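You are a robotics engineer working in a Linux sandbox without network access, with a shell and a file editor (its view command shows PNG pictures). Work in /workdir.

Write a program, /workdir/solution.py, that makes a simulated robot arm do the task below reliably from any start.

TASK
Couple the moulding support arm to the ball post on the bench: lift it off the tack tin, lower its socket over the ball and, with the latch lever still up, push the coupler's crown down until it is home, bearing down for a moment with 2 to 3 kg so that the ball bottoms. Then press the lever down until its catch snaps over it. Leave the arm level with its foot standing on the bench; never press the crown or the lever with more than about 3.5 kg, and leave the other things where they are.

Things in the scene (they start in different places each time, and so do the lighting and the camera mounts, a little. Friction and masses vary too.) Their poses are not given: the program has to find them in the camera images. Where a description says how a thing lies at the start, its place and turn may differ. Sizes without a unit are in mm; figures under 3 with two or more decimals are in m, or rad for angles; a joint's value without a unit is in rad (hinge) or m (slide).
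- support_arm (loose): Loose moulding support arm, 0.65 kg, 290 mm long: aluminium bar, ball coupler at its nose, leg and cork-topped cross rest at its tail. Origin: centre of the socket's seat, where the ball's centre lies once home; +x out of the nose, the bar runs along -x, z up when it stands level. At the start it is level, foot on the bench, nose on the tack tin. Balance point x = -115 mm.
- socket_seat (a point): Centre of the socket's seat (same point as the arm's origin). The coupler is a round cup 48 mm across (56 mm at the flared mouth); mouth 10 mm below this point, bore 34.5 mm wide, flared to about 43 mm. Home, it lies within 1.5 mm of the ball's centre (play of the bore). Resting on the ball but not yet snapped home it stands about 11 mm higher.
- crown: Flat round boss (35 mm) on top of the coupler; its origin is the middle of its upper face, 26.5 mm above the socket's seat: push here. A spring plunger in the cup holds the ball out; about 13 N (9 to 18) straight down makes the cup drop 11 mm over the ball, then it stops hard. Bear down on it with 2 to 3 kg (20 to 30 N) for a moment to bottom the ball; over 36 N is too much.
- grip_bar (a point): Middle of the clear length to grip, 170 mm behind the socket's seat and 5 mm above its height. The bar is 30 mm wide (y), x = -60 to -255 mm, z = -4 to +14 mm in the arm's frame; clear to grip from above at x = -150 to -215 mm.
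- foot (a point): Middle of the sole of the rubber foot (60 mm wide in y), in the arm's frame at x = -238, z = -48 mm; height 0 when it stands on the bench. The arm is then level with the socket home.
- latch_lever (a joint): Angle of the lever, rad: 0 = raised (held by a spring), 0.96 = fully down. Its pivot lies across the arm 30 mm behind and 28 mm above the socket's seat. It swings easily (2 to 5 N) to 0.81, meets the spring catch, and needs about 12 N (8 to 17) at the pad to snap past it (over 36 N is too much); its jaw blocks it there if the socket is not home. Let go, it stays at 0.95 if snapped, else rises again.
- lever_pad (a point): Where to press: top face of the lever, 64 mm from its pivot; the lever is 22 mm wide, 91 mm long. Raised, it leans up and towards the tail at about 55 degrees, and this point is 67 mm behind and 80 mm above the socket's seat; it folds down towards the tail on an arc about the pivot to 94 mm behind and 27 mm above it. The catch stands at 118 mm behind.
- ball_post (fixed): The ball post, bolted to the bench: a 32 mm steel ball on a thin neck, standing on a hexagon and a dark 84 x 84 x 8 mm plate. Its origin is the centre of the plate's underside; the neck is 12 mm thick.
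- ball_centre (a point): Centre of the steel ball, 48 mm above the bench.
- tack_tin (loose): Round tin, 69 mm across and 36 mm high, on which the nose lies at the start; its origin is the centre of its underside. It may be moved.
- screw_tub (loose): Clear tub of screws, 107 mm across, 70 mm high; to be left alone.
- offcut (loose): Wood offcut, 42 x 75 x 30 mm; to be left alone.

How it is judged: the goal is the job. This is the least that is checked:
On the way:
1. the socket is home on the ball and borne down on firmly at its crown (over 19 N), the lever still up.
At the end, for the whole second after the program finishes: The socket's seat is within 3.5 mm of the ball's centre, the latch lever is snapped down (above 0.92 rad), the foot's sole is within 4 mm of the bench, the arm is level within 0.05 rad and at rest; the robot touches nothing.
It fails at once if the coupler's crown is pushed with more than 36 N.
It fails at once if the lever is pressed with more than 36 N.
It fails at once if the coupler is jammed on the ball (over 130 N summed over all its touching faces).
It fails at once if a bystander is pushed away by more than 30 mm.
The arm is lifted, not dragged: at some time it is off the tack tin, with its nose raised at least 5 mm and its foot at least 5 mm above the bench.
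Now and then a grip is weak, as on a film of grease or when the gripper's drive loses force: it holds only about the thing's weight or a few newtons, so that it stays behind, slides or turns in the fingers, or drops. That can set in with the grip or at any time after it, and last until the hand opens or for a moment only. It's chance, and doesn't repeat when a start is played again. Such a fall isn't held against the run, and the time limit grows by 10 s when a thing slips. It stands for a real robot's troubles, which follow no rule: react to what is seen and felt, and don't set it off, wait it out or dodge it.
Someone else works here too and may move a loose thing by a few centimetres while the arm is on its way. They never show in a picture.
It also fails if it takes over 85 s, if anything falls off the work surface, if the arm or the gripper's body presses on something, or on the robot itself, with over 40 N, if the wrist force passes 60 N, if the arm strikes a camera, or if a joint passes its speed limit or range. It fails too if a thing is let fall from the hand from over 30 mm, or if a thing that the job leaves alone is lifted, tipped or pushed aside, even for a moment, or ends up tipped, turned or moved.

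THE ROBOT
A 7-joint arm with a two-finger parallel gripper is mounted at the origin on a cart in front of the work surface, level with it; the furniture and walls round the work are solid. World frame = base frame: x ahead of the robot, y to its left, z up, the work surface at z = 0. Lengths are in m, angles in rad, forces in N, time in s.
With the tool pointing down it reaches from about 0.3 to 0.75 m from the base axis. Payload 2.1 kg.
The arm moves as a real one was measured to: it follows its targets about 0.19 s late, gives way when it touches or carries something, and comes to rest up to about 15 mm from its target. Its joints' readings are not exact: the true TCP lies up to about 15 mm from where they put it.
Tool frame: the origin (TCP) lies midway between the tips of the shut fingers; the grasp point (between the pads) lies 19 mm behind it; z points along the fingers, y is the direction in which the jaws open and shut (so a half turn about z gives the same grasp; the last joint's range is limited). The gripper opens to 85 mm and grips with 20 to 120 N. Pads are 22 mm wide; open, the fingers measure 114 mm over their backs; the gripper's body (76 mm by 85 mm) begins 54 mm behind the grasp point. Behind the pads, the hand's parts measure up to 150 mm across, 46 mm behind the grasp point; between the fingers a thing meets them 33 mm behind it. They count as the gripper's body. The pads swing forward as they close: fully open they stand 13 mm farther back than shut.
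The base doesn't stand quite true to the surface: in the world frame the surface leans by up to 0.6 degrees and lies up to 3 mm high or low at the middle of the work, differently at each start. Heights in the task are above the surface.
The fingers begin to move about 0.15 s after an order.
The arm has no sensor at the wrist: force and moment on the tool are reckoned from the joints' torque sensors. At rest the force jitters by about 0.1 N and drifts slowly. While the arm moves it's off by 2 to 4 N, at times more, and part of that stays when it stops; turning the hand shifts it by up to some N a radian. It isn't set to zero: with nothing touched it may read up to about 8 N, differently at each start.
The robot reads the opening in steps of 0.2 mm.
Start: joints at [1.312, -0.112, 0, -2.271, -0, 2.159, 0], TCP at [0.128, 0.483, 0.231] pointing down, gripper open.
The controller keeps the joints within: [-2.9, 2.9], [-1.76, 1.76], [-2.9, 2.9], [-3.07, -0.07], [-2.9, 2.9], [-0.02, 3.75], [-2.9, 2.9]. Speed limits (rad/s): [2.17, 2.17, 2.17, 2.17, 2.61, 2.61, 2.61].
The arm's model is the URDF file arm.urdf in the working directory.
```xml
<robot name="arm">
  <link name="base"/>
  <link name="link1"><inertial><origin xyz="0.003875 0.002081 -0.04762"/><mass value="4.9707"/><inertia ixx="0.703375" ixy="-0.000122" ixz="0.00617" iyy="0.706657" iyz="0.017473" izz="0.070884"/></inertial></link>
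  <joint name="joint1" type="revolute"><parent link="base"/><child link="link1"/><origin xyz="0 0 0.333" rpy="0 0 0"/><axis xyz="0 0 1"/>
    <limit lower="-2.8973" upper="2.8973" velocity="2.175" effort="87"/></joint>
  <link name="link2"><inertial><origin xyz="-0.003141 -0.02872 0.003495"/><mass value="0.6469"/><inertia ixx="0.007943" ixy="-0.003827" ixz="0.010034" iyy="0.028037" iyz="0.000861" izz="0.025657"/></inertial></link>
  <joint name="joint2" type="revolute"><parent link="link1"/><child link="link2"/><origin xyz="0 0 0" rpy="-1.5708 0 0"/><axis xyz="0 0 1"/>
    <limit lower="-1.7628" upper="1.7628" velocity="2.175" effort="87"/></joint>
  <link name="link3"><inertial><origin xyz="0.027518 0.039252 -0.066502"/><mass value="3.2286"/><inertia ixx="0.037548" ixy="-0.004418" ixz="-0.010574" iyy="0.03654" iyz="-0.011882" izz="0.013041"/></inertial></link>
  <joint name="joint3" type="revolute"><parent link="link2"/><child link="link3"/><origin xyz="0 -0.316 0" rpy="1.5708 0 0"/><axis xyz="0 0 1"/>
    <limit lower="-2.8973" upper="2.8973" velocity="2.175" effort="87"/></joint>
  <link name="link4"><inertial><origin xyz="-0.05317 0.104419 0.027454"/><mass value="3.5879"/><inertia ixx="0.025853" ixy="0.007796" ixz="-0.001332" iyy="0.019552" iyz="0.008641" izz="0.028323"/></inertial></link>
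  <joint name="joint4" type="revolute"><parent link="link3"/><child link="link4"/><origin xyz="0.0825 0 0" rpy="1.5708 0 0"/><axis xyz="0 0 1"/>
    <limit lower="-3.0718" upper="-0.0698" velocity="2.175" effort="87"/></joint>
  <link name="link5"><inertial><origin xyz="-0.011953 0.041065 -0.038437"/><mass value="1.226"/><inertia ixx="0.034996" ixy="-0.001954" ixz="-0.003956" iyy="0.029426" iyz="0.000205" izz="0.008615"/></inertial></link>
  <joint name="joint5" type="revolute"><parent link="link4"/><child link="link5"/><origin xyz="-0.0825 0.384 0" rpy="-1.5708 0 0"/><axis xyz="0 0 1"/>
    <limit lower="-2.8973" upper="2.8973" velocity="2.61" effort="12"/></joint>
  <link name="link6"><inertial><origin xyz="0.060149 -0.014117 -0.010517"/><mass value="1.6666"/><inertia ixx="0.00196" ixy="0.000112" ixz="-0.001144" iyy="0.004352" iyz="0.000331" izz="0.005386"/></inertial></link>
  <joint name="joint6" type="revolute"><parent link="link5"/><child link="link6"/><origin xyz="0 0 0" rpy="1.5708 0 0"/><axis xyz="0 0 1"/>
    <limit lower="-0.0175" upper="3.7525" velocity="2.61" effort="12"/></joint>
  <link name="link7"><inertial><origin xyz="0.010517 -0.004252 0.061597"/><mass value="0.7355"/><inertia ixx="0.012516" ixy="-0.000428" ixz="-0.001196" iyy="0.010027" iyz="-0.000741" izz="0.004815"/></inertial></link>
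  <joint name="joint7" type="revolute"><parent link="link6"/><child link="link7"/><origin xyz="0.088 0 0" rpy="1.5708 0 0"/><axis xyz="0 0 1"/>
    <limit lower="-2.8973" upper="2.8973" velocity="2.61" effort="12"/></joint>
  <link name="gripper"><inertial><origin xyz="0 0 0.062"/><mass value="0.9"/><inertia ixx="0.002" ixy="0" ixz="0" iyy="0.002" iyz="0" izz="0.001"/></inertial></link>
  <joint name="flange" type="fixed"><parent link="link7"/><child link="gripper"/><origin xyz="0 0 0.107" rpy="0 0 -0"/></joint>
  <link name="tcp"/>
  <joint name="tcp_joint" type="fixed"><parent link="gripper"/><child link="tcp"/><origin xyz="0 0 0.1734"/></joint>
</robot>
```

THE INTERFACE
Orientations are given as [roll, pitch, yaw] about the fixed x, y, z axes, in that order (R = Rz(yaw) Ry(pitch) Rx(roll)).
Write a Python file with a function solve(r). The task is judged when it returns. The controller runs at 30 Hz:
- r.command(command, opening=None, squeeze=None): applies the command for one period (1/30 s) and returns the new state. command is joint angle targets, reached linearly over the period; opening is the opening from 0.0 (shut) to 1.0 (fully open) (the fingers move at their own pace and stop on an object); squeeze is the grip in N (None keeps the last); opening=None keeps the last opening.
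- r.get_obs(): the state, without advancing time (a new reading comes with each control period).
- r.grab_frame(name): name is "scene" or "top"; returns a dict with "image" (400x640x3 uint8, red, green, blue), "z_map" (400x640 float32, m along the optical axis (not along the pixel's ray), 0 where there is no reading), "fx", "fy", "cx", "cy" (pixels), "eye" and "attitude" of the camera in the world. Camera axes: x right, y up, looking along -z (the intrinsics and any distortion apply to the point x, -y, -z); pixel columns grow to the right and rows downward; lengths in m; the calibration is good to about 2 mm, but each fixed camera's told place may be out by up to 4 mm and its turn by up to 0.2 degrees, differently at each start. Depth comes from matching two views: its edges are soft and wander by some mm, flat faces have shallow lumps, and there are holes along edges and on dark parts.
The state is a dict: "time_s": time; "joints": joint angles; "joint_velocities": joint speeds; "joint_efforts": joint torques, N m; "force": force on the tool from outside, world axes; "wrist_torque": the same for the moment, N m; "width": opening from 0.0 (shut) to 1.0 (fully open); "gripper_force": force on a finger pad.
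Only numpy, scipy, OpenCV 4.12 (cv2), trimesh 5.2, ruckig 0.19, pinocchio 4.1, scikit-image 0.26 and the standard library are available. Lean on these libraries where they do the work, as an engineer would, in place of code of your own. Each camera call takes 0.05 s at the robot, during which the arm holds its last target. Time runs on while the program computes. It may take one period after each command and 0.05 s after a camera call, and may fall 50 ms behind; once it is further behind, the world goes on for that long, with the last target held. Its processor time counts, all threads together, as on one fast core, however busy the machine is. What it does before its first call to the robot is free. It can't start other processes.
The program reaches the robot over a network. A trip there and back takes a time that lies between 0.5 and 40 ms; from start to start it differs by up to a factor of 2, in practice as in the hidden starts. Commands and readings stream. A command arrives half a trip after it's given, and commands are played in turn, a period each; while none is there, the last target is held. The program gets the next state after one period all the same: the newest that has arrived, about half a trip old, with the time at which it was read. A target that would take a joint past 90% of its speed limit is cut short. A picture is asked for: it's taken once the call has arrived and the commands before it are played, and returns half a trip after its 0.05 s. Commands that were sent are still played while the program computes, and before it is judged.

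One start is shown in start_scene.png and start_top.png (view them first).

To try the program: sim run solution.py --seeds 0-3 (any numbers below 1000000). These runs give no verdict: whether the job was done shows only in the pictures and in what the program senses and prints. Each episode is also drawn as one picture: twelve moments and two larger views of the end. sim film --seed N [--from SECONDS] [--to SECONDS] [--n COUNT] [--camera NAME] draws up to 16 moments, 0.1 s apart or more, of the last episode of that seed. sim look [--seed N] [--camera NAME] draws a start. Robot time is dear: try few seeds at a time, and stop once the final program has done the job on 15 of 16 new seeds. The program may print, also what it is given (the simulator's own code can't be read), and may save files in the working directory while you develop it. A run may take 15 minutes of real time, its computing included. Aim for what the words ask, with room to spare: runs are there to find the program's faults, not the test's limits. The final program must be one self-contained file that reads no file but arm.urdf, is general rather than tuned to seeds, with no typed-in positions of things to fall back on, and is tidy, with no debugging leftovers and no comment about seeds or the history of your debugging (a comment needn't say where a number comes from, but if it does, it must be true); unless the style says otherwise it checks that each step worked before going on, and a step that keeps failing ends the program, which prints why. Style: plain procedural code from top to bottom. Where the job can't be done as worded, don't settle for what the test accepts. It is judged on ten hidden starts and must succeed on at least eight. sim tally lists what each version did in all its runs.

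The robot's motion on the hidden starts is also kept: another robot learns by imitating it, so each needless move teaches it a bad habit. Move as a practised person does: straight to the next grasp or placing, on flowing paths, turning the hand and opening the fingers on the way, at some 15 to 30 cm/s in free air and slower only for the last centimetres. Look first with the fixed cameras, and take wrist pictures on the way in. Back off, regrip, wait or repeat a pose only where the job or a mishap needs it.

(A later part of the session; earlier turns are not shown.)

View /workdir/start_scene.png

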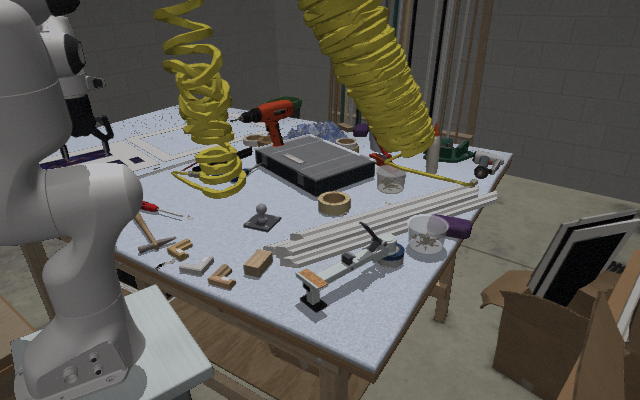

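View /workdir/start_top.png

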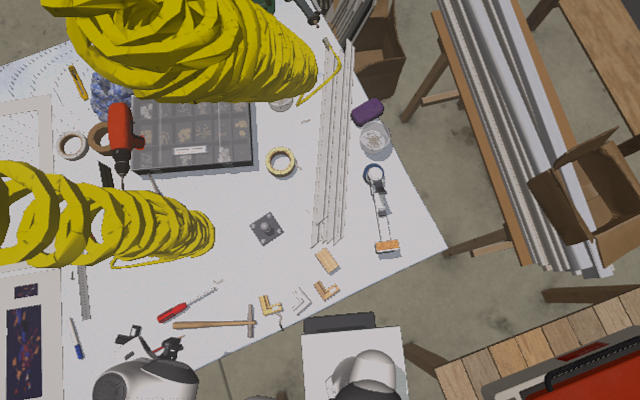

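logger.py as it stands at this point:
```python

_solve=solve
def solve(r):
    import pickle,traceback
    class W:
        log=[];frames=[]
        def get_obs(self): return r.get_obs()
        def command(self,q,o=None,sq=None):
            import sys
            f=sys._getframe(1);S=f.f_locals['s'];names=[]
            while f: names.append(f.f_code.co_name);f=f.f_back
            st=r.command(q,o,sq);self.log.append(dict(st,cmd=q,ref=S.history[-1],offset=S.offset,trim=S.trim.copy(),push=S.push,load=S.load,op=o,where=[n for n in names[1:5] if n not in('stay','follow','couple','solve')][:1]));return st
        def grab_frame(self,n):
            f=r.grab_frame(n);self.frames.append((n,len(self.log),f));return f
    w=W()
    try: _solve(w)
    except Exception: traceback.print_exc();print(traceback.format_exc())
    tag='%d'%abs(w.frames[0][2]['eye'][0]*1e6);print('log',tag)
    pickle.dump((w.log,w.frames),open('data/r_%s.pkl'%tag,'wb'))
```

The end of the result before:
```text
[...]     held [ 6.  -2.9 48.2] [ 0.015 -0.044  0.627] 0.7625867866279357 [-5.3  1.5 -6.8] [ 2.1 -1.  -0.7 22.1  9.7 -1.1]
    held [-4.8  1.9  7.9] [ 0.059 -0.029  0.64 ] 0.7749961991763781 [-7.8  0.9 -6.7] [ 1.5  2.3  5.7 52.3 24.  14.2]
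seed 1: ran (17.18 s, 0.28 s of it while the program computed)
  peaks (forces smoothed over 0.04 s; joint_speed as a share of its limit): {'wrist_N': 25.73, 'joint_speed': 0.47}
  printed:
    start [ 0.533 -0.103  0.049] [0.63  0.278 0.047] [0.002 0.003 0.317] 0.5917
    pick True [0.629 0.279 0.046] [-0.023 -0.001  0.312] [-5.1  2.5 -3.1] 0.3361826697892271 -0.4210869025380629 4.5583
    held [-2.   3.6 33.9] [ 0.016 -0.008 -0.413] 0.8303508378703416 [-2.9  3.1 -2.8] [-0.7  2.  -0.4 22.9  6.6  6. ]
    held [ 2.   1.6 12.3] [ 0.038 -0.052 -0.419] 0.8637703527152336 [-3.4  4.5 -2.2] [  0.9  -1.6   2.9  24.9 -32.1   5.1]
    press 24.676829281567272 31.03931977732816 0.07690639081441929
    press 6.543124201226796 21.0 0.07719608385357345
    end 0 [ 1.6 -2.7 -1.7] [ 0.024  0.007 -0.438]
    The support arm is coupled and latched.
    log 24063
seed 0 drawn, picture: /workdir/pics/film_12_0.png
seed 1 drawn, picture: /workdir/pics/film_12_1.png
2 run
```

View /workdir/pics/film_12_0.png

View /workdir/pics/film_12_1.png

```bash
cd /workdir; ls data; cat > pl.py <<'E'
import sys,pickle
exec(open('full.py').read())
np.set_printoptions(suppress=True,linewidth=200,precision=1,floatmode='fixed')
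log,fr=pickle.load(open('data/r_%s.pkl'%sys.argv[1],'rb'))
a,b,n=float(sys.argv[2]),float(sys.argv[3]),int(sys.argv[4])
for i in range(3,len(log),n):
    o=log[i]
    if a<o['time_s']<b:
        T=forward(o['joints']);e=pose_error(T,forward(log[i-3]['ref']))
        print('%.2f'%o['time_s'],(T[:3,3]+o['offset'])*1e3,'e',e*1e3,'F',o['force'],'M',o['wrist_torque']*10,'w%.1f g%.0f p%.0f'%(o['width']*85,o['gripper_force'],o['push']),'tr',o['trim'][:3],*o['where'])
E
python pl.py 24063 0 20 3
```

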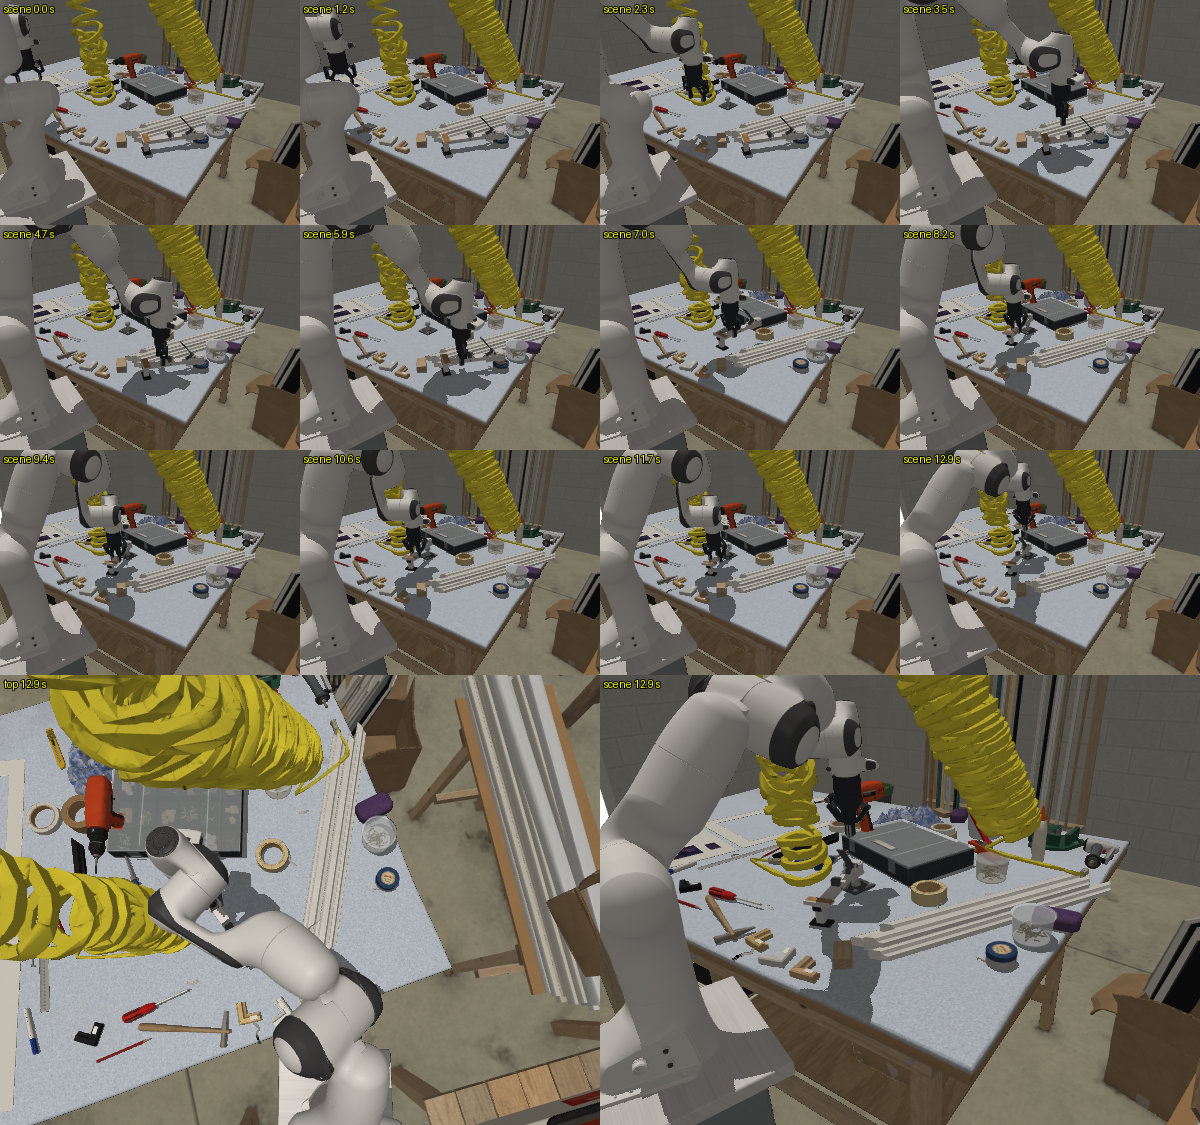

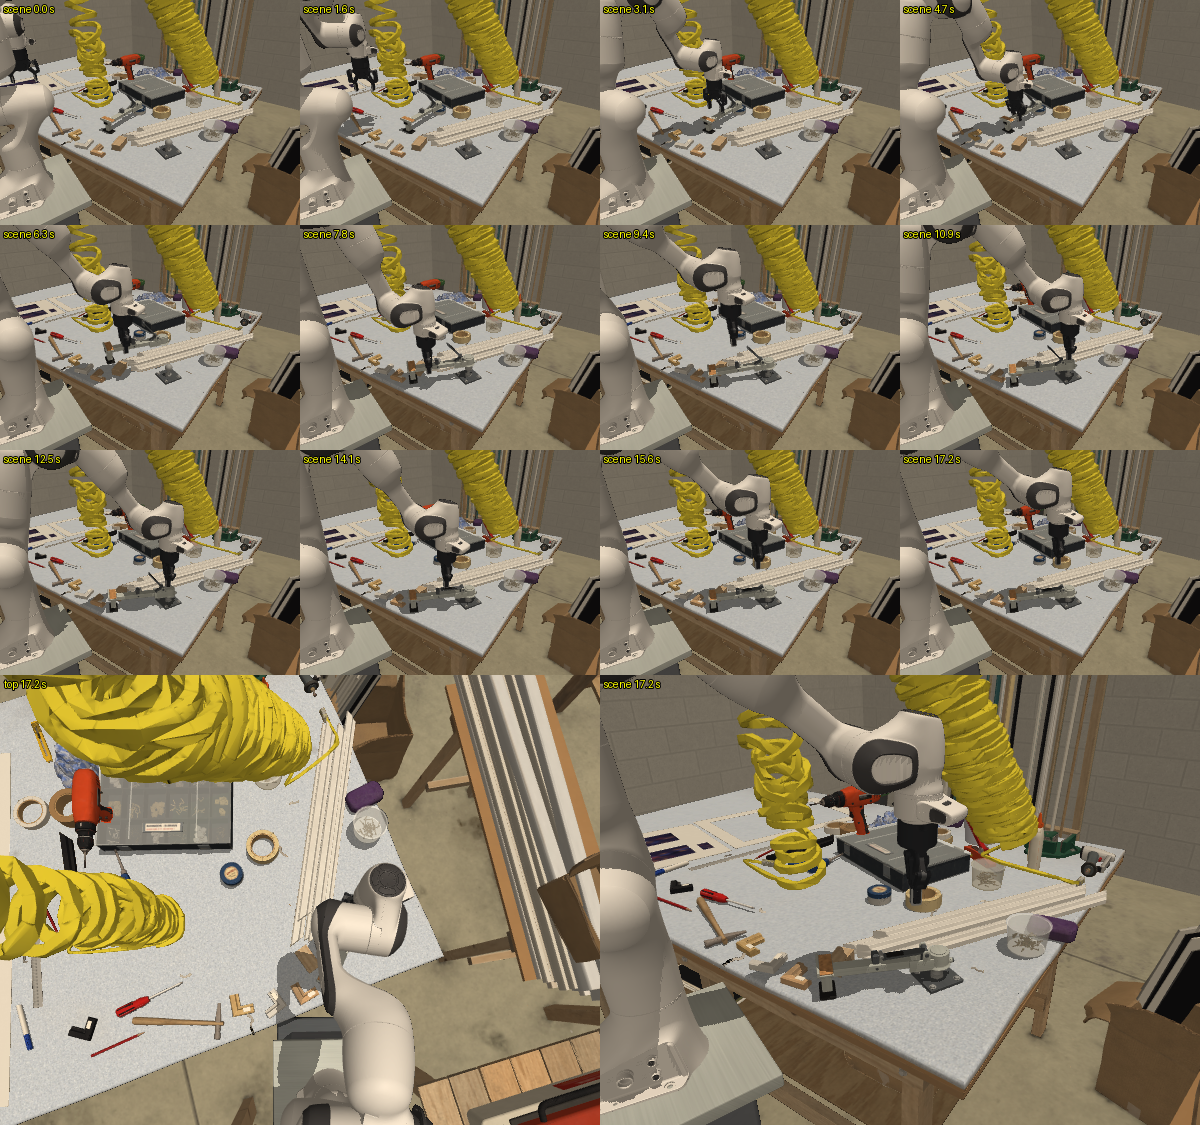

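```text
f_1799214369035102688.pkl
f_1799214369149132795.pkl
f_1799214369179942813.pkl
f_1799214369609805742.pkl
f_1799214383987450957.pkl
f_1799214384373611919.pkl
f_1799214384711225048.pkl
f_1799214386494640869.pkl
m_1799214540534768696.pkl
m_1799214540845290430.pkl
r_24063.pkl
0.72 [128.1 483.8 232.2] e [-0.0  0.0  0.0 -0.0  0.0  0.1] F [-0.1 -4.4 -1.6] M [-2.3  0.8 -1.9] w84.9 g0 p0 tr [ 0.0 -0.0 -0.0] pick
0.82 [129.3 483.3 232.1] e [-0.3  0.7  0.3 -0.2  0.1  1.7] F [-1.1 -3.2 -1.3] M [-1.4  1.6 -1.3] w75.1 g0 p0 tr [ 0.0 -0.1 -0.0] pick
0.93 [135.4 479.8 230.6] e [-0.9  2.4  0.6  1.1 -0.3  0.3] F [-2.1 -1.2 -0.4] M [ 0.1  2.2 -0.3] w72.3 g0 p0 tr [ 0.1 -0.2 -0.1] pick
1.02 [149.4 469.9 226.5] e [-1.0  3.6  0.2  3.2 -1.0 -4.2] F [-2.3 -2.5 -0.0] M [ 0.2  1.9 -0.9] w72.3 g0 p0 tr [ 0.2 -0.3 -0.1] pick
1.12 [170.7 453.5 220.6] e [ 1.0  2.3 -0.6  3.6 -1.2 -9.2] F [ 0.8 -2.8 -1.7] M [-1.6  1.1 -2.5] w72.3 g0 p0 tr [ 0.2 -0.4 -0.1] pick
1.23 [195.0 434.2 214.5] e [  4.6  -0.7  -1.2   3.7  -1.2 -14.1] F [-0.8 -3.5  0.1] M [-0.9 -0.1 -1.3] w72.3 g0 p0 tr [ 0.3 -0.6 -0.1] pick
1.32 [218.4 415.2 209.0] e [  7.1  -3.4  -1.3   4.1  -1.2 -17.3] F [-0.4 -3.8  0.0] M [-1.4 -0.1 -1.8] w72.3 g0 p0 tr [ 0.3 -0.6 -0.1] pick
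1.43 [239.7 397.6 203.8] e [  7.6  -4.7  -1.0   4.6  -1.7 -18.4] F [-1.0 -3.9 -0.9] M [-1.7  0.8 -1.7] w72.3 g0 p0 tr [ 0.3 -0.6 -0.1] pick
1.52 [260.0 381.0 198.6] e [  7.1  -4.9  -0.7   5.1  -2.3 -18.3] F [-0.8 -4.0 -1.0] M [-1.5  0.8 -2.2] w72.3 g0 p0 tr [ 0.3 -0.6 -0.1] pick
1.62 [279.9 364.6 193.9] e [  6.2  -5.0   0.1   6.0  -3.3 -17.9] F [-1.1 -3.8 -1.1] M [-1.7  1.4 -2.1] w72.3 g0 p0 tr [ 0.3 -0.6 -0.1] pick
1.73 [300.3 348.4 189.2] e [  5.6  -5.1   0.8   6.5  -4.4 -17.5] F [-1.9 -4.4 -1.2] M [-1.8  2.0 -2.2] w72.3 g0 p0 tr [ 0.4 -0.6 -0.2] pick
1.82 [321.3 332.4 183.7] e [  5.3  -5.3   0.9   6.9  -5.4 -17.5] F [-4.2 -4.3 -1.6] M [-2.0  2.7 -1.7] w72.3 g0 p0 tr [ 0.4 -0.5 -0.2] pick
1.93 [342.2 316.4 177.9] e [  4.9  -5.8   0.5   6.2  -5.5 -17.6] F [-2.2 -4.5 -0.3] M [-1.5  1.2 -2.5] w72.3 g0 p0 tr [ 0.5 -0.5 -0.2] pick
2.02 [363.7 301.0 172.5] e [  5.0  -5.7   0.5   5.4  -5.5 -17.7] F [-2.1 -3.6 -0.7] M [-1.4  1.6 -2.3] w72.3 g0 p0 tr [ 0.6 -0.4 -0.3] pick
2.12 [385.6 285.8 167.2] e [  5.4  -5.4   0.7   4.9  -5.7 -17.7] F [-3.4 -5.2 -1.7] M [-1.9  2.7 -3.5] w72.3 g0 p0 tr [ 0.7 -0.4 -0.3] pick
2.23 [407.3 270.5 161.8] e [  5.7  -5.3   0.8   4.3  -5.8 -17.8] F [-2.7 -3.5 -1.4] M [-1.4  2.5 -2.4] w72.3 g0 p0 tr [ 0.7 -0.3 -0.3] pick
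2.33 [428.9 255.0 156.4] e [  5.9  -5.3   0.9   3.7  -6.0 -17.7] F [-4.8 -3.6 -1.8] M [-1.4  3.3 -2.3] w72.3 g0 p0 tr [ 0.8 -0.3 -0.4] pick
2.42 [449.9 239.9 150.7] e [  6.3  -5.6   0.9   3.2  -6.1 -17.2] F [-3.7 -3.1 -1.0] M [-1.2  2.2 -2.1] w72.3 g0 p0 tr [ 0.9 -0.2 -0.4] pick
2.52 [467.7 227.0 143.3] e [  8.0  -6.9   1.2   3.0  -6.8 -16.2] F [-3.8 -4.1 -1.3] M [-2.0  2.1 -2.6] w72.3 g0 p0 tr [ 0.9 -0.1 -0.5] pick
2.62 [478.2 219.4 132.5] e [  9.8  -8.2   0.9   2.9  -7.3 -14.3] F [-2.8 -3.9 -1.0] M [-2.1  1.4 -2.5] w72.3 g0 p0 tr [ 0.7  0.1 -0.8] pick
2.73 [480.3 218.3 118.2] e [  9.5  -7.6  -0.4   2.3  -6.4 -11.0] F [-4.0 -3.8 -2.1] M [-1.4  2.8 -2.7] w72.3 g0 p0 tr [ 0.3  0.5 -1.0] pick
2.83 [477.8 220.5 103.3] e [ 6.9 -5.3 -2.9  1.8 -4.1 -4.9] F [-3.8 -3.3 -2.3] M [-0.9  3.0 -2.6] w72.3 g0 p0 tr [-0.4  1.0 -1.2] pick
2.92 [474.1 222.9  91.5] e [ 3.2 -2.9 -6.1  0.2 -0.2  2.0] F [-5.1 -3.9 -2.8] M [-1.3  3.5 -3.1] w72.3 g0 p0 tr [-1.3  1.6 -0.9] pick
3.02 [471.6 224.7  86.2] e [ 0.7 -1.0 -7.8 -1.4  3.7  7.2] F [-4.4 -4.0 -1.4] M [-1.0  2.3 -3.2] w72.3 g0 p0 tr [-2.0  1.8  0.3] pick
3.12 [471.0 226.2  86.5] e [ 0.1  0.4 -6.9 -1.1  3.2  9.5] F [-4.6 -3.6 -1.2] M [-0.9  2.6 -2.8] w72.3 g0 p0 tr [-2.5  1.8  1.9] pick
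3.27 [467.0 229.8  86.5] e [ 1.2  1.6 -3.7  1.5 -2.2  8.6] F [-4.3 -3.8 -1.5] M [-1.1  2.9 -3.0] w72.3 g0 p0 tr [-2.8  1.6  3.1] pick
3.38 [467.6 230.1  88.0] e [ 1.6  2.0 -1.0  2.7 -4.9  6.8] F [-4.9 -3.5 -0.7] M [-0.9  2.9 -2.8] w72.3 g0 p0 tr [-3.0  1.4  3.5] pick
3.48 [467.5 230.1  86.6] e [ 0.4  2.3  4.1  2.3 -3.9  4.4] F [-4.7 -3.5  0.1] M [-1.3  2.7 -2.6] w72.3 g0 p0 tr [-3.0  1.4  3.3] pick
3.58 [468.3 230.5  79.9] e [-0.0  3.2  8.5  3.0 -5.3  2.8] F [-3.0 -2.6 -0.1] M [-0.8  2.1 -2.0] w72.3 g0 p0 tr [-2.8  1.3  2.6] pick
3.67 [468.6 230.6  68.4] e [-0.1  3.5  7.6  2.9 -5.0  2.8] F [-3.8 -3.4 -1.4] M [-1.0  2.8 -2.8] w72.3 g0 p0 tr [-2.6  1.2  1.6] pick
3.77 [467.9 230.2  55.1] e [-0.9  3.1  4.3  2.0 -3.0  2.7] F [-4.0 -2.3 -3.3] M [-0.6  4.4 -1.8] w72.3 g0 p0 tr [-2.4  1.0  0.8] pick
3.88 [467.1 229.9  42.3] e [-1.6  2.8  1.3  1.0 -0.9  2.7] F [-4.4 -2.5 -2.2] M [-0.8  3.4 -2.1] w72.3 g0 p0 tr [-2.2  0.8 -0.0] pick
3.98 [466.2 229.4  32.0] e [-2.6  2.3 -2.2 -0.2  1.8  2.7] F [-4.3 -3.3 -1.6] M [-0.9  2.3 -2.6] w72.3 g0 p0 tr [-1.8  0.5 -0.5] pick
4.08 [465.1 228.7  26.7] e [-3.6  1.5 -5.4 -1.9  5.2  2.3] F [-4.5 -2.5 -2.8] M [-0.5  3.2 -1.9] w72.3 g0 p0 tr [-1.5  0.2  0.0] pick
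4.22 [465.9 228.2  27.2] e [-2.8  1.1 -4.8 -1.8  4.0  1.0] F [-4.4 -2.9 -2.7] M [-1.0  3.5 -2.4] w68.8 g0 p0 tr [-1.5  0.2  1.1] pick
4.33 [466.7 228.2  28.5] e [-2.0  1.1 -3.5 -0.8  1.7  0.5] F [-5.1 -2.7 -2.6] M [-0.9  3.9 -2.3] w54.4 g0 p0 tr [-1.5  0.2  2.0] pick
4.42 [467.7 228.4  30.2] e [-1.0  1.3 -1.8  0.4 -1.3  0.3] F [-6.9 -5.3 -1.6] M [-6.0  6.6 -3.1] w39.4 g1 p0 tr [-1.5  0.2  2.7] pick
4.53 [469.1 227.5  31.8] e [ 0.4  0.4 -0.2  1.3 -4.3 -2.3] F [-4.5 -3.2 -6.7] M [-0.4  5.3 -3.4] w28.6 g109 p0 tr [-1.5  0.2  3.0] pick
4.62 [469.0 227.4  31.7] e [ 0.3  0.3 -0.3  1.2 -4.0 -2.3] F [-5.1 -3.6 -7.6] M [-0.7  4.5 -2.6] w28.6 g109 p0 tr [-1.3  0.2  3.1] carry
4.72 [469.1 227.4  31.7] e [ 0.3  0.3 -0.4  1.2 -4.1 -2.3] F [-5.2 -3.5 -7.7] M [-0.8  4.7 -2.8] w28.6 g109 p0 tr [-1.2  0.2  3.3] carry
4.83 [469.4 227.6  33.1] e [ 0.7  0.5 -0.9  1.8 -5.3 -2.3] F [-4.5 -3.3 -9.8] M [-2.0  6.7 -2.8] w28.6 g109 p0 tr [-1.1  0.2  3.5] carry
4.92 [468.5 227.2  38.0] e [-0.2  0.1 -2.1 -0.0 -1.5 -2.3] F [ -4.9  -4.4 -10.3] M [-2.6  7.5 -3.6] w28.6 g109 p0 tr [-1.0  0.2  3.8] carry
5.03 [467.7 226.8  48.6] e [-1.1 -0.3 -2.5 -1.6  2.1 -2.3] F [-3.8 -4.4 -9.7] M [-2.4  6.9 -3.6] w28.6 g109 p0 tr [-1.0  0.2  4.1] carry
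5.12 [467.6 226.8  64.1] e [-1.1 -0.3 -0.5 -1.9  2.8 -2.3] F [-3.5 -3.4 -7.6] M [-2.1  5.8 -2.8] w28.6 g109 p0 tr [-1.0  0.2  4.4] carry
5.22 [468.5 227.3  82.1] e [-0.2  0.1  3.4 -1.0  1.1 -2.3] F [-3.2 -2.6 -7.2] M [-1.7  5.5 -2.0] w28.6 g109 p0 tr [-1.0  0.2  4.6] carry
5.33 [469.5 227.7  99.7] e [ 0.8  0.7  7.1  0.3 -1.7 -2.1] F [-3.7 -2.5 -6.8] M [-1.7  5.3 -2.0] w28.6 g109 p0 tr [-1.0  0.2  4.6] carry
5.42 [469.4 226.7 114.7] e [ 1.5  2.0  9.4  1.9 -4.7 -2.6] F [-4.0 -3.1 -6.3] M [-0.3  5.5 -3.0] w28.6 g109 p0 tr [-1.1  0.1  4.4] carry
5.53 [468.1 220.2 125.0] e [ 3.3  4.7 11.0  3.9 -8.6 -6.5] F [-3.2 -1.0 -5.7] M [ 2.0  4.9 -2.1] w28.6 g109 p0 tr [-1.2 -0.1  4.3] carry
5.62 [462.1 202.8 128.4] e [  3.5   5.6  10.6   3.1  -5.9 -11.1] F [-5.4 -1.2 -6.2] M [ 1.8  6.2 -2.6] w28.6 g109 p0 tr [-1.3 -0.3  4.1] carry
5.72 [453.2 176.0 126.1] e [  2.9   3.0   8.0   2.5  -3.0 -17.1] F [-4.3 -2.4 -6.6] M [-0.0  5.6 -3.0] w28.6 g109 p0 tr [-1.4 -0.4  3.9] carry
5.83 [443.1 145.5 122.0] e [  1.5  -2.0   4.3   2.4  -0.5 -23.2] F [-4.5 -4.2 -8.4] M [-1.5  7.0 -3.7] w28.6 g109 p0 tr [-1.5 -0.6  3.8] carry
5.92 [432.7 116.1 118.9] e [ -0.2  -5.8   1.6   2.3   2.1 -27.4] F [-6.3 -1.8 -8.2] M [-1.1  7.2 -2.4] w28.6 g109 p0 tr [-1.6 -0.7  3.8] carry
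6.03 [423.0  89.3 117.6] e [ -1.3  -7.0   0.7   2.0   2.8 -28.6] F [-5.3 -3.6 -8.4] M [-0.8  7.3 -4.0] w28.6 g109 p0 tr [-1.7 -0.7  3.7] carry
6.12 [413.9  64.2 117.5] e [ -1.7  -6.6   0.9   2.0   1.8 -28.2] F [-5.8 -2.1 -8.5] M [ 0.8  7.8 -3.6] w28.6 g109 p0 tr [-1.7 -0.7  3.7] carry
6.22 [405.2  39.5 117.7] e [ -1.7  -5.8   1.5   2.0   0.3 -27.4] F [-6.8 -1.4 -7.9] M [ 1.4  7.7 -3.9] w28.6 g109 p0 tr [-1.8 -0.8  3.7] carry
6.33 [396.6  14.4 117.8] e [ -1.6  -5.3   2.1   1.9  -1.3 -26.8] F [-7.1 -0.8 -8.1] M [ 2.1  8.1 -3.9] w28.6 g109 p0 tr [-1.8 -0.8  3.6] carry
6.42 [388.3 -10.2 117.4] e [ -1.6  -5.8   2.9   1.5  -3.2 -26.3] F [-6.8 -1.4 -7.5] M [ 0.9  8.2 -4.2] w28.6 g109 p0 tr [-1.8 -0.9  3.5] carry
6.53 [381.9 -30.7 114.8] e [ -1.8  -8.0   4.5   0.3  -7.4 -26.5] F [-5.7 -4.2 -6.4] M [-1.2  8.4 -4.6] w28.6 g109 p0 tr [-1.7 -0.9  3.2] carry
6.62 [378.6 -42.2 107.9] e [ -1.9 -10.1   6.6  -1.3 -13.2 -27.7] F [-5.6 -3.5 -5.8] M [-1.5  7.7 -4.4] w28.6 g109 p0 tr [-1.3 -0.6  2.5] carry
6.72 [377.9 -43.8  96.2] e [ -1.8  -9.3   7.0  -1.8 -16.6 -23.9] F [-5.9 -2.1 -6.5] M [ 1.8  7.2 -4.1] w28.6 g109 p0 tr [-0.6 -0.0  1.3] carry
6.83 [377.6 -41.3  82.6] e [ -2.1  -6.8   3.7  -1.3 -12.3 -16.9] F [-5.7 -0.8 -7.5] M [ 2.5  7.1 -3.6] w28.6 g109 p0 tr [ 0.7  0.9 -0.5] carry
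6.92 [376.5 -38.0  71.4] e [-3.2 -3.5 -2.0 -0.0 -3.8 -8.9] F [-4.7 -1.0 -8.9] M [ 2.9  7.2 -3.4] w28.6 g109 p0 tr [ 2.0  1.8 -1.5] carry
7.03 [375.1 -35.2  65.5] e [-4.5 -0.6 -6.4  1.0  5.8 -1.7] F [-5.2 -1.5 -8.2] M [ 2.5  8.3 -3.3] w28.6 g109 p0 tr [ 2.9  2.3 -0.6] carry
7.22 [382.5 -32.2  67.7] e [ 0.6  1.8 -4.5  0.3 -0.1  5.8] F [-5.7 -2.5 -7.5] M [ 2.4  6.7 -4.8] w28.6 g109 p0 tr [3.2 2.3 1.1] lower_on_ball
7.33 [385.1 -32.2  69.2] e [ 3.2  1.7 -2.9 -0.1 -4.5  6.1] F [-6.4 -2.5 -7.2] M [ 2.0  6.6 -5.3] w28.6 g109 p0 tr [2.7 2.1 2.4] lower_on_ball
7.42 [385.6 -32.3  69.5] e [ 3.9  2.0 -1.4  0.5 -3.7  6.2] F [-6.9 -2.6 -7.3] M [ 2.3  7.1 -5.7] w28.6 g109 p0 tr [2.1 1.9 3.2] lower_on_ball
7.53 [385.6 -32.6  68.5] e [ 4.4  2.8  2.0  0.5 -1.1  7.2] F [-6.9 -2.2 -6.1] M [ 2.1  6.7 -5.4] w28.6 g109 p0 tr [1.4 1.6 3.1] lower_on_ball
7.62 [385.1 -33.5  64.4] e [ 4.4  3.0  3.8 -0.8 -3.2  6.1] F [-5.8 -2.0 -6.8] M [ 2.2  6.8 -4.7] w28.6 g109 p0 tr [0.8 1.2 2.1] lower_on_ball
7.72 [383.2 -34.0  58.2] e [ 2.5  2.7  2.9 -0.9 -1.7  4.8] F [-5.5 -2.3 -6.4] M [ 1.7  7.1 -4.3] w28.6 g109 p0 tr [0.4 0.8 1.0] lower_on_ball
7.83 [382.1 -33.9  51.7] e [1.5 2.9 1.4 0.1 0.9 4.4] F [-5.6 -2.1 -5.9] M [ 1.7  6.7 -4.6] w28.6 g109 p0 tr [0.3 0.5 0.4] lower_on_ball
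7.92 [381.8 -33.6  45.5] e [1.1 3.1 0.1 1.0 1.7 4.1] F [-6.0 -2.8 -6.8] M [ 1.8  6.9 -5.1] w28.6 g109 p0 tr [0.3 0.5 0.4] lower_on_ball
8.03 [381.6 -33.7  39.7] e [ 0.9  3.0 -0.6  1.4  1.4  2.1] F [-5.9 -3.3 -3.5] M [-1.7  4.1 -5.9] w28.6 g109 p0 tr [0.3 0.5 0.4] lower_on_ball
8.12 [382.3 -34.1  36.2] e [ 1.6  2.6 -0.2  1.2 -2.0 -0.5] F [-10.1  -2.0  10.3] M [-0.7 10.8 -6.1] w28.6 g111 p0 tr [0.3 0.5 0.4] lower_on_ball
8.22 [382.6 -34.5  36.1] e [ 1.9  2.2  1.3  1.2 -3.2 -1.6] F [-5.6 -2.8  1.5] M [-2.5  0.3 -6.5] w28.6 g110 p0 tr [0.3 0.5 0.4] lower_on_ball
8.43 [382.0 -33.2  36.7] e [ 1.9  2.1  1.5  1.2 -3.3 -1.9] F [-4.4 -3.0 -0.1] M [-2.7 -2.7 -6.3] w28.6 g110 p0 tr [0.3 0.5 0.4] set_fingers
8.53 [382.0 -33.2  36.7] e [ 1.9  2.1  1.5  1.2 -3.3 -1.9] F [-4.3 -2.8 -0.2] M [-2.5 -2.8 -6.2] w28.6 g110 p0 tr [0.3 0.5 0.4] set_fingers
8.62 [382.0 -33.3  36.7] e [ 1.9  2.0  1.5  1.2 -3.2 -2.0] F [-5.1 -2.5  1.0] M [-0.3  2.0 -4.3] w39.2 g0 p0 tr [0.3 0.5 0.4] set_fingers
8.72 [381.9 -33.3  36.7] e [ 1.8  2.0  1.4  1.2 -3.1 -2.0] F [-5.6 -2.0  0.5] M [ 0.2  2.9 -4.4] w53.8 g0 p0 tr [0.0 0.2 0.4] press_crown
8.82 [381.6 -33.3  37.0] e [ 1.5  2.0 -0.5  1.2 -1.8 -2.1] F [-5.7 -2.5 -0.3] M [-0.2  2.2 -4.8] w55.2 g0 p0 tr [-0.0  0.1  0.4] press_crown
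8.93 [378.5 -33.5  43.5] e [-1.5  1.8 -7.5  0.7 10.8 -1.2] F [-6.3 -2.2 -3.0] M [ 0.5  3.7 -4.6] w55.2 g0 p0 tr [-0.1  0.0  0.4] press_crown
9.03 [377.2 -34.5  64.2] e [ -2.9   0.8 -11.6  -0.5  23.2  -0.2] F [-6.5 -3.2 -4.6] M [ 1.6  5.2 -5.3] w55.2 g0 p0 tr [-0.1  0.0  0.4] press_crown
9.12 [380.1 -35.9  96.3] e [ 0.0 -0.6 -6.4 -2.7 22.6 -0.1] F [-6.8 -3.3 -1.4] M [ 0.4  3.5 -6.1] w55.2 g0 p0 tr [-0.2  0.0  0.4] press_crown
9.22 [383.5 -37.0 130.8] e [ 2.2 -1.2  1.8 -5.3 13.6  0.3] F [-6.3 -1.1 -0.7] M [ 1.1  4.1 -4.1] w44.5 g0 p0 tr [-0.3  0.0  0.4] press_crown
9.32 [390.7 -39.1 160.3] e [ 0.3  0.6 10.3 -7.7 -1.4  2.4] F [-9.0  0.8  0.1] M [ 2.6  6.0 -3.8] w29.6 g0 p0 tr [-0.3 -0.0  0.4] press_crown
9.43 [407.2 -45.8 180.9] e [ -2.1   2.0  16.4 -10.0 -15.6   3.9] F [-8.4 -1.7 -1.7] M [ 2.2  6.1 -5.3] w14.6 g0 p0 tr [-0.1 -0.1  0.4] press_crown
9.53 [429.5 -56.3 194.2] e [ -1.8   0.8  17.4 -11.1 -19.4   3.3] F [-7.2 -0.9 -0.3] M [ 1.2  4.2 -4.1] w0.6 g0 p0 tr [ 0.3 -0.3  0.4] press_crown
9.62 [454.6 -68.0 200.7] e [  1.2  -1.4  16.3 -11.3 -19.0   1.9] F [-6.2 -1.5  1.7] M [ 0.2  2.9 -4.3] w0.0 g0 p0 tr [ 0.7 -0.4  0.4] press_crown
9.72 [479.4 -79.4 196.1] e [  3.9  -3.1  15.9 -11.7 -16.6   1.3] F [-6.2 -1.3  1.7] M [ 0.0  2.5 -4.3] w0.0 g0 p0 tr [ 0.9 -0.5  0.4] press_crown
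9.82 [502.1 -89.7 181.1] e [  4.3  -3.5  12.0 -10.4 -10.2   0.9] F [-7.2 -2.1 -0.5] M [ 0.3  3.3 -5.2] w0.0 g0 p0 tr [ 1.1 -0.5  0.4] press_crown
9.93 [523.2 -99.1 162.3] e [ 4.7 -3.6  4.9 -9.1 -5.3  0.7] F [-6.7 -2.3 -1.4] M [ 0.1  2.7 -5.5] w0.0 g0 p0 tr [ 1.3 -0.6  0.4] press_crown
10.03 [ 537.8 -105.8  143.3] e [ 6.9 -4.7 -1.4 -7.8 -0.6  0.1] F [-4.7 -3.0 -1.2] M [-0.6  1.0 -5.1] w0.0 g0 p0 tr [ 1.3 -0.6  0.4] press_crown
10.12 [ 541.3 -107.4  124.9] e [ 7.8 -5.2 -6.0 -6.6  3.2 -0.8] F [-5.1 -2.5 -0.5] M [-0.6  1.3 -4.8] w0.0 g0 p0 tr [ 0.8 -0.4  0.4] press_crown
10.22 [ 539.0 -106.7  109.7] e [ 5.4 -4.5 -7.3 -5.8  5.6 -0.4] F [-4.9 -2.8 -2.3] M [ 0.5  3.0 -4.4] w0.0 g0 p0 tr [ 0.1 -0.2  0.4] press_crown
10.32 [ 535.7 -105.9   97.9] e [ 2.2 -3.7 -6.7 -5.4  6.1 -0.1] F [-5.9 -2.5 -1.0] M [-0.3  2.6 -4.6] w0.0 g0 p0 tr [-0.8  0.2  0.4] press_crown
10.43 [ 534.4 -105.3   91.2] e [ 0.9 -3.1 -5.4 -5.8  3.3  0.5] F [-5.4 -2.5  3.1] M [-0.4  2.8 -4.5] w0.0 g2 p0 tr [-1.4  0.5  0.4] press_crown
10.53 [ 535.0 -105.5   90.3] e [ 1.4 -3.3 -1.0 -6.6 -1.1  0.3] F [-5.8 -3.8  2.2] M [-6.1  3.0 -3.9] w0.0 g1 p0 tr [-1.8  0.7  0.4] press_crown
10.62 [ 535.4 -105.6   89.5] e [ 1.8 -3.4  3.2 -7.3 -5.0  0.3] F [-5.1 -3.7  2.6] M [-4.8  2.5 -3.9] w0.0 g2 p0 tr [-2.0  0.9  0.4] press_crown
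10.72 [ 536.1 -105.7   88.2] e [ 2.6 -3.5  6.7 -8.1 -9.2  0.4] F [-5.2 -3.2  5.3] M [-3.1  2.7 -4.2] w0.0 g3 p0 tr [-2.1  1.2  0.4] press_crown
10.82 [ 536.5 -105.6   87.5] e [  3.0  -3.4   9.2  -8.3 -10.5   0.7] F [-4.9 -2.8  5.8] M [-2.0  2.0 -4.1] w-0.0 g3 p0 tr [-2.2  1.4  0.4] press_crown
10.93 [ 536.6 -105.4   87.5] e [  3.1  -3.2  10.1  -8.3 -10.6   1.0] F [-4.0 -3.5  4.2] M [-3.6  0.1 -4.0] w0.0 g2 p2 tr [-2.3  1.6  0.4] bear_down
11.03 [ 536.5 -105.4   87.4] e [  2.9  -3.2  10.0  -8.3 -10.3   1.1] F [-3.0 -3.5  5.4] M [-4.4 -1.8 -3.8] w0.0 g3 p5 tr [-2.4  1.8  0.4] bear_down
11.12 [ 536.4 -105.4   87.2] e [  2.8  -3.1   9.8  -8.2 -10.0   1.1] F [-2.7 -3.7  8.1] M [-4.8 -2.6 -3.8] w0.0 g4 p8 tr [-2.5  2.0  0.4] bear_down
11.22 [ 536.3 -105.3   87.0] e [ 2.8 -3.1  9.6 -8.1 -9.6  1.0] F [-2.6 -4.4 10.9] M [-6.1 -3.5 -4.0] w-0.0 g6 p11 tr [-2.6  2.2  0.4] bear_down
11.32 [ 536.3 -105.2   86.8] e [ 2.7 -3.0  9.4 -7.5 -9.4  0.4] F [-2.0 -4.9 13.6] M [-7.5 -4.4 -3.9] w-0.0 g7 p14 tr [-2.7  2.4  0.4] bear_down
11.43 [ 535.7 -105.1   85.6] e [ 2.2 -2.9  8.2 -6.8 -7.3 -0.1] F [ 2.0 -7.7 11.2] M [-15.2 -15.3  -4.0] w0.0 g6 p17 tr [-2.8  2.6  0.4] bear_down
11.53 [ 534.5 -104.9   82.3] e [ 0.9 -2.7  4.9 -5.6 -1.7 -0.3] F [ 2.2 -8.0  9.0] M [-15.2 -15.4  -3.5] w0.0 g4 p20 tr [-2.9  2.9  0.4] bear_down
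11.62 [ 532.2 -104.5   77.1] e [-1.4 -2.3 -0.3 -3.4  8.0 -0.9] F [-3.0 -6.3 15.1] M [-10.0   0.4  -3.9] w0.0 g7 p23 tr [-3.1  3.1  0.4] bear_down
11.72 [ 532.1 -104.5   77.1] e [-1.5 -2.3 -0.3 -3.1  8.3 -1.2] F [-2.9 -7.3 20.3] M [-13.7  -0.9  -3.5] w0.0 g11 p26 tr [-3.3  3.4  0.4] bear_down
11.82 [ 532.0 -104.4   77.0] e [-1.6 -2.2 -0.4 -3.1  8.4 -1.1] F [-2.0 -7.6 21.1] M [-14.3  -3.1  -3.5] w0.0 g11 p28 tr [-3.6  3.6  0.4] bear_down
11.93 [ 531.9 -104.5   76.9] e [-1.6 -2.2 -0.5 -3.0  8.6 -1.2] F [-1.7 -7.7 22.3] M [-14.6  -4.0  -3.5] w0.0 g12 p29 tr [-3.8  3.9  0.4] bear_down
12.03 [ 531.9 -104.4   76.9] e [-1.6 -2.2 -0.5 -3.0  8.6 -1.1] F [-1.6 -7.8 23.1] M [-14.6  -4.1  -3.5] w0.0 g12 p30 tr [-4.0  4.2  0.4] bear_down
12.12 [ 531.9 -104.5   76.9] e [-1.6 -2.2 -0.5 -3.0  8.6 -1.2] F [-1.4 -7.9 23.4] M [-14.8  -4.4  -3.6] w0.0 g12 p31 tr [-4.2  4.4  0.4] bear_down
12.22 [ 531.9 -104.5   76.9] e [-1.6 -2.2 -0.5 -2.9  8.6 -1.3] F [-1.5 -8.1 23.6] M [-15.6  -4.3  -3.5] w0.0 g12 p31 tr [-4.4  4.7  0.4] bear_down
12.32 [ 531.9 -104.4   76.9] e [-1.7 -2.2 -0.5 -2.8  8.6 -1.4] F [-1.4 -8.2 23.5] M [-16.3  -4.4  -3.6] w0.0 g12 p26 tr [-4.6  5.0  0.4] ease_off
12.43 [ 532.1 -104.4   77.1] e [-1.4 -2.2 -0.3 -2.8  7.9 -1.7] F [-2.4 -8.2 18.8] M [-16.2  -2.6  -3.6] w0.0 g10 p11 tr [-4.8  5.2  0.4] ease_off
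12.53 [ 532.5 -104.4   77.7] e [-1.1 -2.2  0.3 -2.6  6.3 -2.3] F [-3.1 -7.8  6.0] M [-15.1  -2.2  -3.7] w0.0 g3 p0 tr [-5.0  5.5  0.4] ease_off
12.62 [ 532.9 -102.2   78.0] e [-0.7  0.0  0.6  1.3  5.2 -3.8] F [-5.5 -3.7  0.8] M [-4.4  3.3 -4.0] w0.0 g1 p0 tr [-5.2  5.8  0.2] press_lever
12.72 [533.5 -97.1  78.3] e [-0.1  5.1 -0.6  6.3  4.1 -1.2] F [-6.4 -2.2 -1.1] M [-0.0  2.9 -4.9] w0.0 g0 p0 tr [-5.3  5.7  0.1] press_lever
12.82 [533.3 -92.4  82.4] e [ 0.1  9.6 -4.8  9.6  5.0  3.2] F [-5.7 -1.8 -2.5] M [ 0.6  2.7 -4.8] w0.0 g0 p0 tr [-5.4  5.5  0.3] press_lever
12.93 [529.2 -88.9  93.2] e [ 1.1 10.9 -7.0 11.2  6.4  6.1] F [-4.3 -2.3 -2.7] M [ 0.2  2.2 -4.2] w0.0 g0 p0 tr [-5.6  5.3  0.6] press_lever
13.03 [518.0 -83.7 107.6] e [ 2.0 10.7 -5.4 11.8  5.1  9.7] F [-5.0 -3.4 -0.8] M [-0.7  1.9 -5.0] w0.0 g0 p0 tr [-5.9  5.2  0.8] press_lever
13.12 [502.4 -77.1 122.5] e [-0.2 11.3 -2.1 11.2  3.5 12.1] F [-5.9 -2.8 -1.3] M [ 0.3  3.9 -5.0] w0.0 g0 p0 tr [-6.4  4.9  0.8] press_lever
13.22 [488.3 -71.2 133.7] e [-3.7 12.5  2.8  9.8 -0.6 13.0] F [-7.1 -1.7 -0.2] M [ 0.5  4.5 -4.8] w0.0 g0 p0 tr [-6.6  4.4  0.8] press_lever
13.32 [477.7 -67.5 138.5] e [-6.2 12.6  5.8  8.7 -3.6 12.4] F [-4.3 -1.4  0.1] M [-0.4  0.6 -3.4] w0.0 g1 p0 tr [-6.2  3.6  0.8] press_lever
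13.43 [470.2 -65.8 137.1] e [-6.6 11.1  6.8  7.9 -6.0 10.3] F [-4.0 -2.2  1.0] M [-0.6 -0.4 -4.1] w-0.0 g1 p0 tr [-5.5  2.8  0.8] press_lever
13.53 [464.8 -65.0 130.6] e [-6.1  9.3  6.2  7.3 -8.1  8.1] F [-3.9 -1.2  1.4] M [ 0.2  0.6 -3.4] w-0.0 g1 p0 tr [-4.7  2.2  0.8] press_lever
13.62 [459.4 -64.0 122.9] e [-6.3  8.0  5.5  7.2 -8.0  6.1] F [-5.1 -1.6  0.5] M [ 1.2  2.4 -4.2] w-0.0 g1 p0 tr [-3.8  1.6  0.8] press_lever
13.72 [455.6 -63.0 114.7] e [-5.8  7.0  4.9  7.2 -7.1  4.8] F [-5.8 -0.5  0.5] M [ 1.7  3.2 -3.8] w-0.0 g1 p0 tr [-3.0  1.1  0.8] press_lever
13.82 [453.1 -62.3 105.9] e [-5.0  6.3  4.2  7.4 -5.0  4.0] F [-4.9 -0.4  0.0] M [ 2.3  4.0 -3.2] w-0.0 g1 p0 tr [-2.2  0.7  0.8] press_lever
13.93 [451.6 -62.2  96.8] e [-4.2  5.4  3.7  7.6 -2.7  3.9] F [-6.6 -0.4 -0.5] M [ 3.2  5.5 -4.1] w-0.0 g1 p0 tr [-1.4  0.3  0.8] press_lever
14.03 [450.7 -62.1  88.6] e [-3.9  5.0  2.4  8.2  1.0  3.5] F [-6.4 -0.6  0.3] M [ 3.0  5.2 -4.2] w-0.0 g1 p0 tr [-0.3 -0.3  0.8] press_lever
14.12 [450.3 -62.2  85.6] e [-4.0  4.7  1.6  8.6  3.4  3.0] F [-8.0 -1.2  3.6] M [-0.7  9.8 -3.6] w0.0 g3 p1 tr [ 0.6 -0.8  0.8] bear_down
14.22 [450.9 -63.0  86.0] e [-3.4  3.9  2.1  8.4  2.2  1.5] F [-6.6  0.2  2.4] M [ 3.5  6.3 -3.6] w-0.0 g2 p4 tr [ 1.5 -1.3  0.8] bear_down
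14.32 [451.2 -63.4  86.2] e [-3.1  3.4  2.4  8.3  1.6  0.8] F [-7.0  0.5  3.2] M [ 4.8  6.4 -3.9] w-0.0 g2 p7 tr [ 2.3 -1.6  0.8] bear_down
14.43 [451.1 -63.5  86.0] e [-3.2  3.4  2.2  8.3  1.9  0.7] F [-7.1  0.7  5.5] M [ 6.0  7.2 -4.1] w-0.0 g3 p10 tr [ 3.1 -1.9  0.8] bear_down
14.53 [451.0 -63.5  85.4] e [-3.3  3.4  1.6  8.5  3.2  0.6] F [-6.4  0.9  5.0] M [ 5.9  3.6 -4.3] w-0.0 g3 p13 tr [ 3.8 -2.2  0.8] bear_down
14.62 [450.9 -63.5  83.8] e [-3.4  3.4 -0.0  9.0  6.1  0.6] F [-6.2  1.7  6.5] M [ 7.1  4.5 -3.7] w-0.0 g4 p16 tr [ 4.5 -2.5  0.8] bear_down
14.72 [450.3 -63.7  80.9] e [-4.0  3.2 -2.9  9.4 11.8  0.8] F [-4.0  0.4  4.4] M [ 4.1 -1.6 -3.6] w-0.0 g2 p19 tr [ 5.0 -2.8  0.8] bear_down
14.82 [449.2 -64.6  76.2] e [-5.1  2.3 -7.6  9.0 19.3  0.8] F [-11.2   4.7  21.9] M [17.3 19.5 -4.0] w-0.0 g13 p16 tr [ 5.2 -2.9  0.8] ease_off
14.93 [449.8 -64.5  77.3] e [-4.5  2.3 -6.5  7.7 17.9  0.8] F [-11.8   2.2  10.5] M [ 8.8 18.0 -3.8] w-0.0 g6 p1 tr [ 5.3 -3.0  0.8] ease_off
15.03 [453.1 -66.2  80.0] e [-1.2  0.7 -3.8  4.0 10.3  0.5] F [-6.7 -1.8 -2.0] M [ 0.7  3.9 -4.6] w-0.0 g0 p0 tr [ 5.2 -3.0  1.3] press_lever
15.12 [459.7 -69.3  84.5] e [ 5.2 -2.3  0.2  0.3 -2.8 -1.4] F [-7.5 -3.0 -0.7] M [-0.4  3.3 -5.8] w0.0 g0 p0 tr [ 4.8 -2.9  1.7] press_lever
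15.22 [466.9 -72.0  91.8] e [ 10.3  -4.2   1.2  -2.9 -16.5  -3.1] F [-6.9 -2.0 -4.0] M [ 1.4  4.5 -4.8] w0.0 g0 p0 tr [ 4.5 -2.8  1.8] press_lever
15.32 [473.0 -75.0 106.0] e [ 11.4  -4.9   0.1  -4.5 -17.7  -4.9] F [-6.6 -2.0 -4.5] M [ 1.7  5.0 -4.8] w0.0 g0 p0 tr [ 4.3 -2.7  2.0] press_lever
15.43 [480.3 -78.8 127.6] e [ 12.6  -5.9   3.0  -6.2 -18.4  -7.8] F [-5.6 -2.1 -2.0] M [ 0.8  3.7 -4.5] w0.0 g0 p0 tr [ 4.1 -2.7  2.3] press_lever
15.53 [487.4 -82.5 151.2] e [ 13.4  -6.9   7.8  -8.5 -21.3 -10.7] F [-6.2 -2.0 -2.4] M [ 1.3  4.1 -4.7] w0.0 g0 p0 tr [ 3.8 -2.6  2.4] press_lever
15.62 [493.2 -85.7 173.4] e [ 13.0  -7.3  11.2 -10.7 -23.6 -12.9] F [-7.4 -2.5 -2.5] M [ 1.4  4.8 -5.6] w0.0 g0 p0 tr [ 3.5 -2.4  2.4] press_lever
15.72 [497.9 -88.1 191.5] e [ 12.6  -7.3  13.7 -12.4 -26.1 -14.0] F [-7.2 -1.9 -0.8] M [ 1.1  4.2 -5.2] w0.0 g0 p0 tr [ 2.6 -2.0  1.9] press_lever
15.82 [500.1 -88.8 200.3] e [ 12.5  -7.1  15.6 -13.1 -28.6 -14.5] F [-7.0 -0.8 -1.0] M [ 2.0  4.0 -4.8] w0.0 g0 p0 tr [ 1.0 -1.2  0.1] press_lever
```

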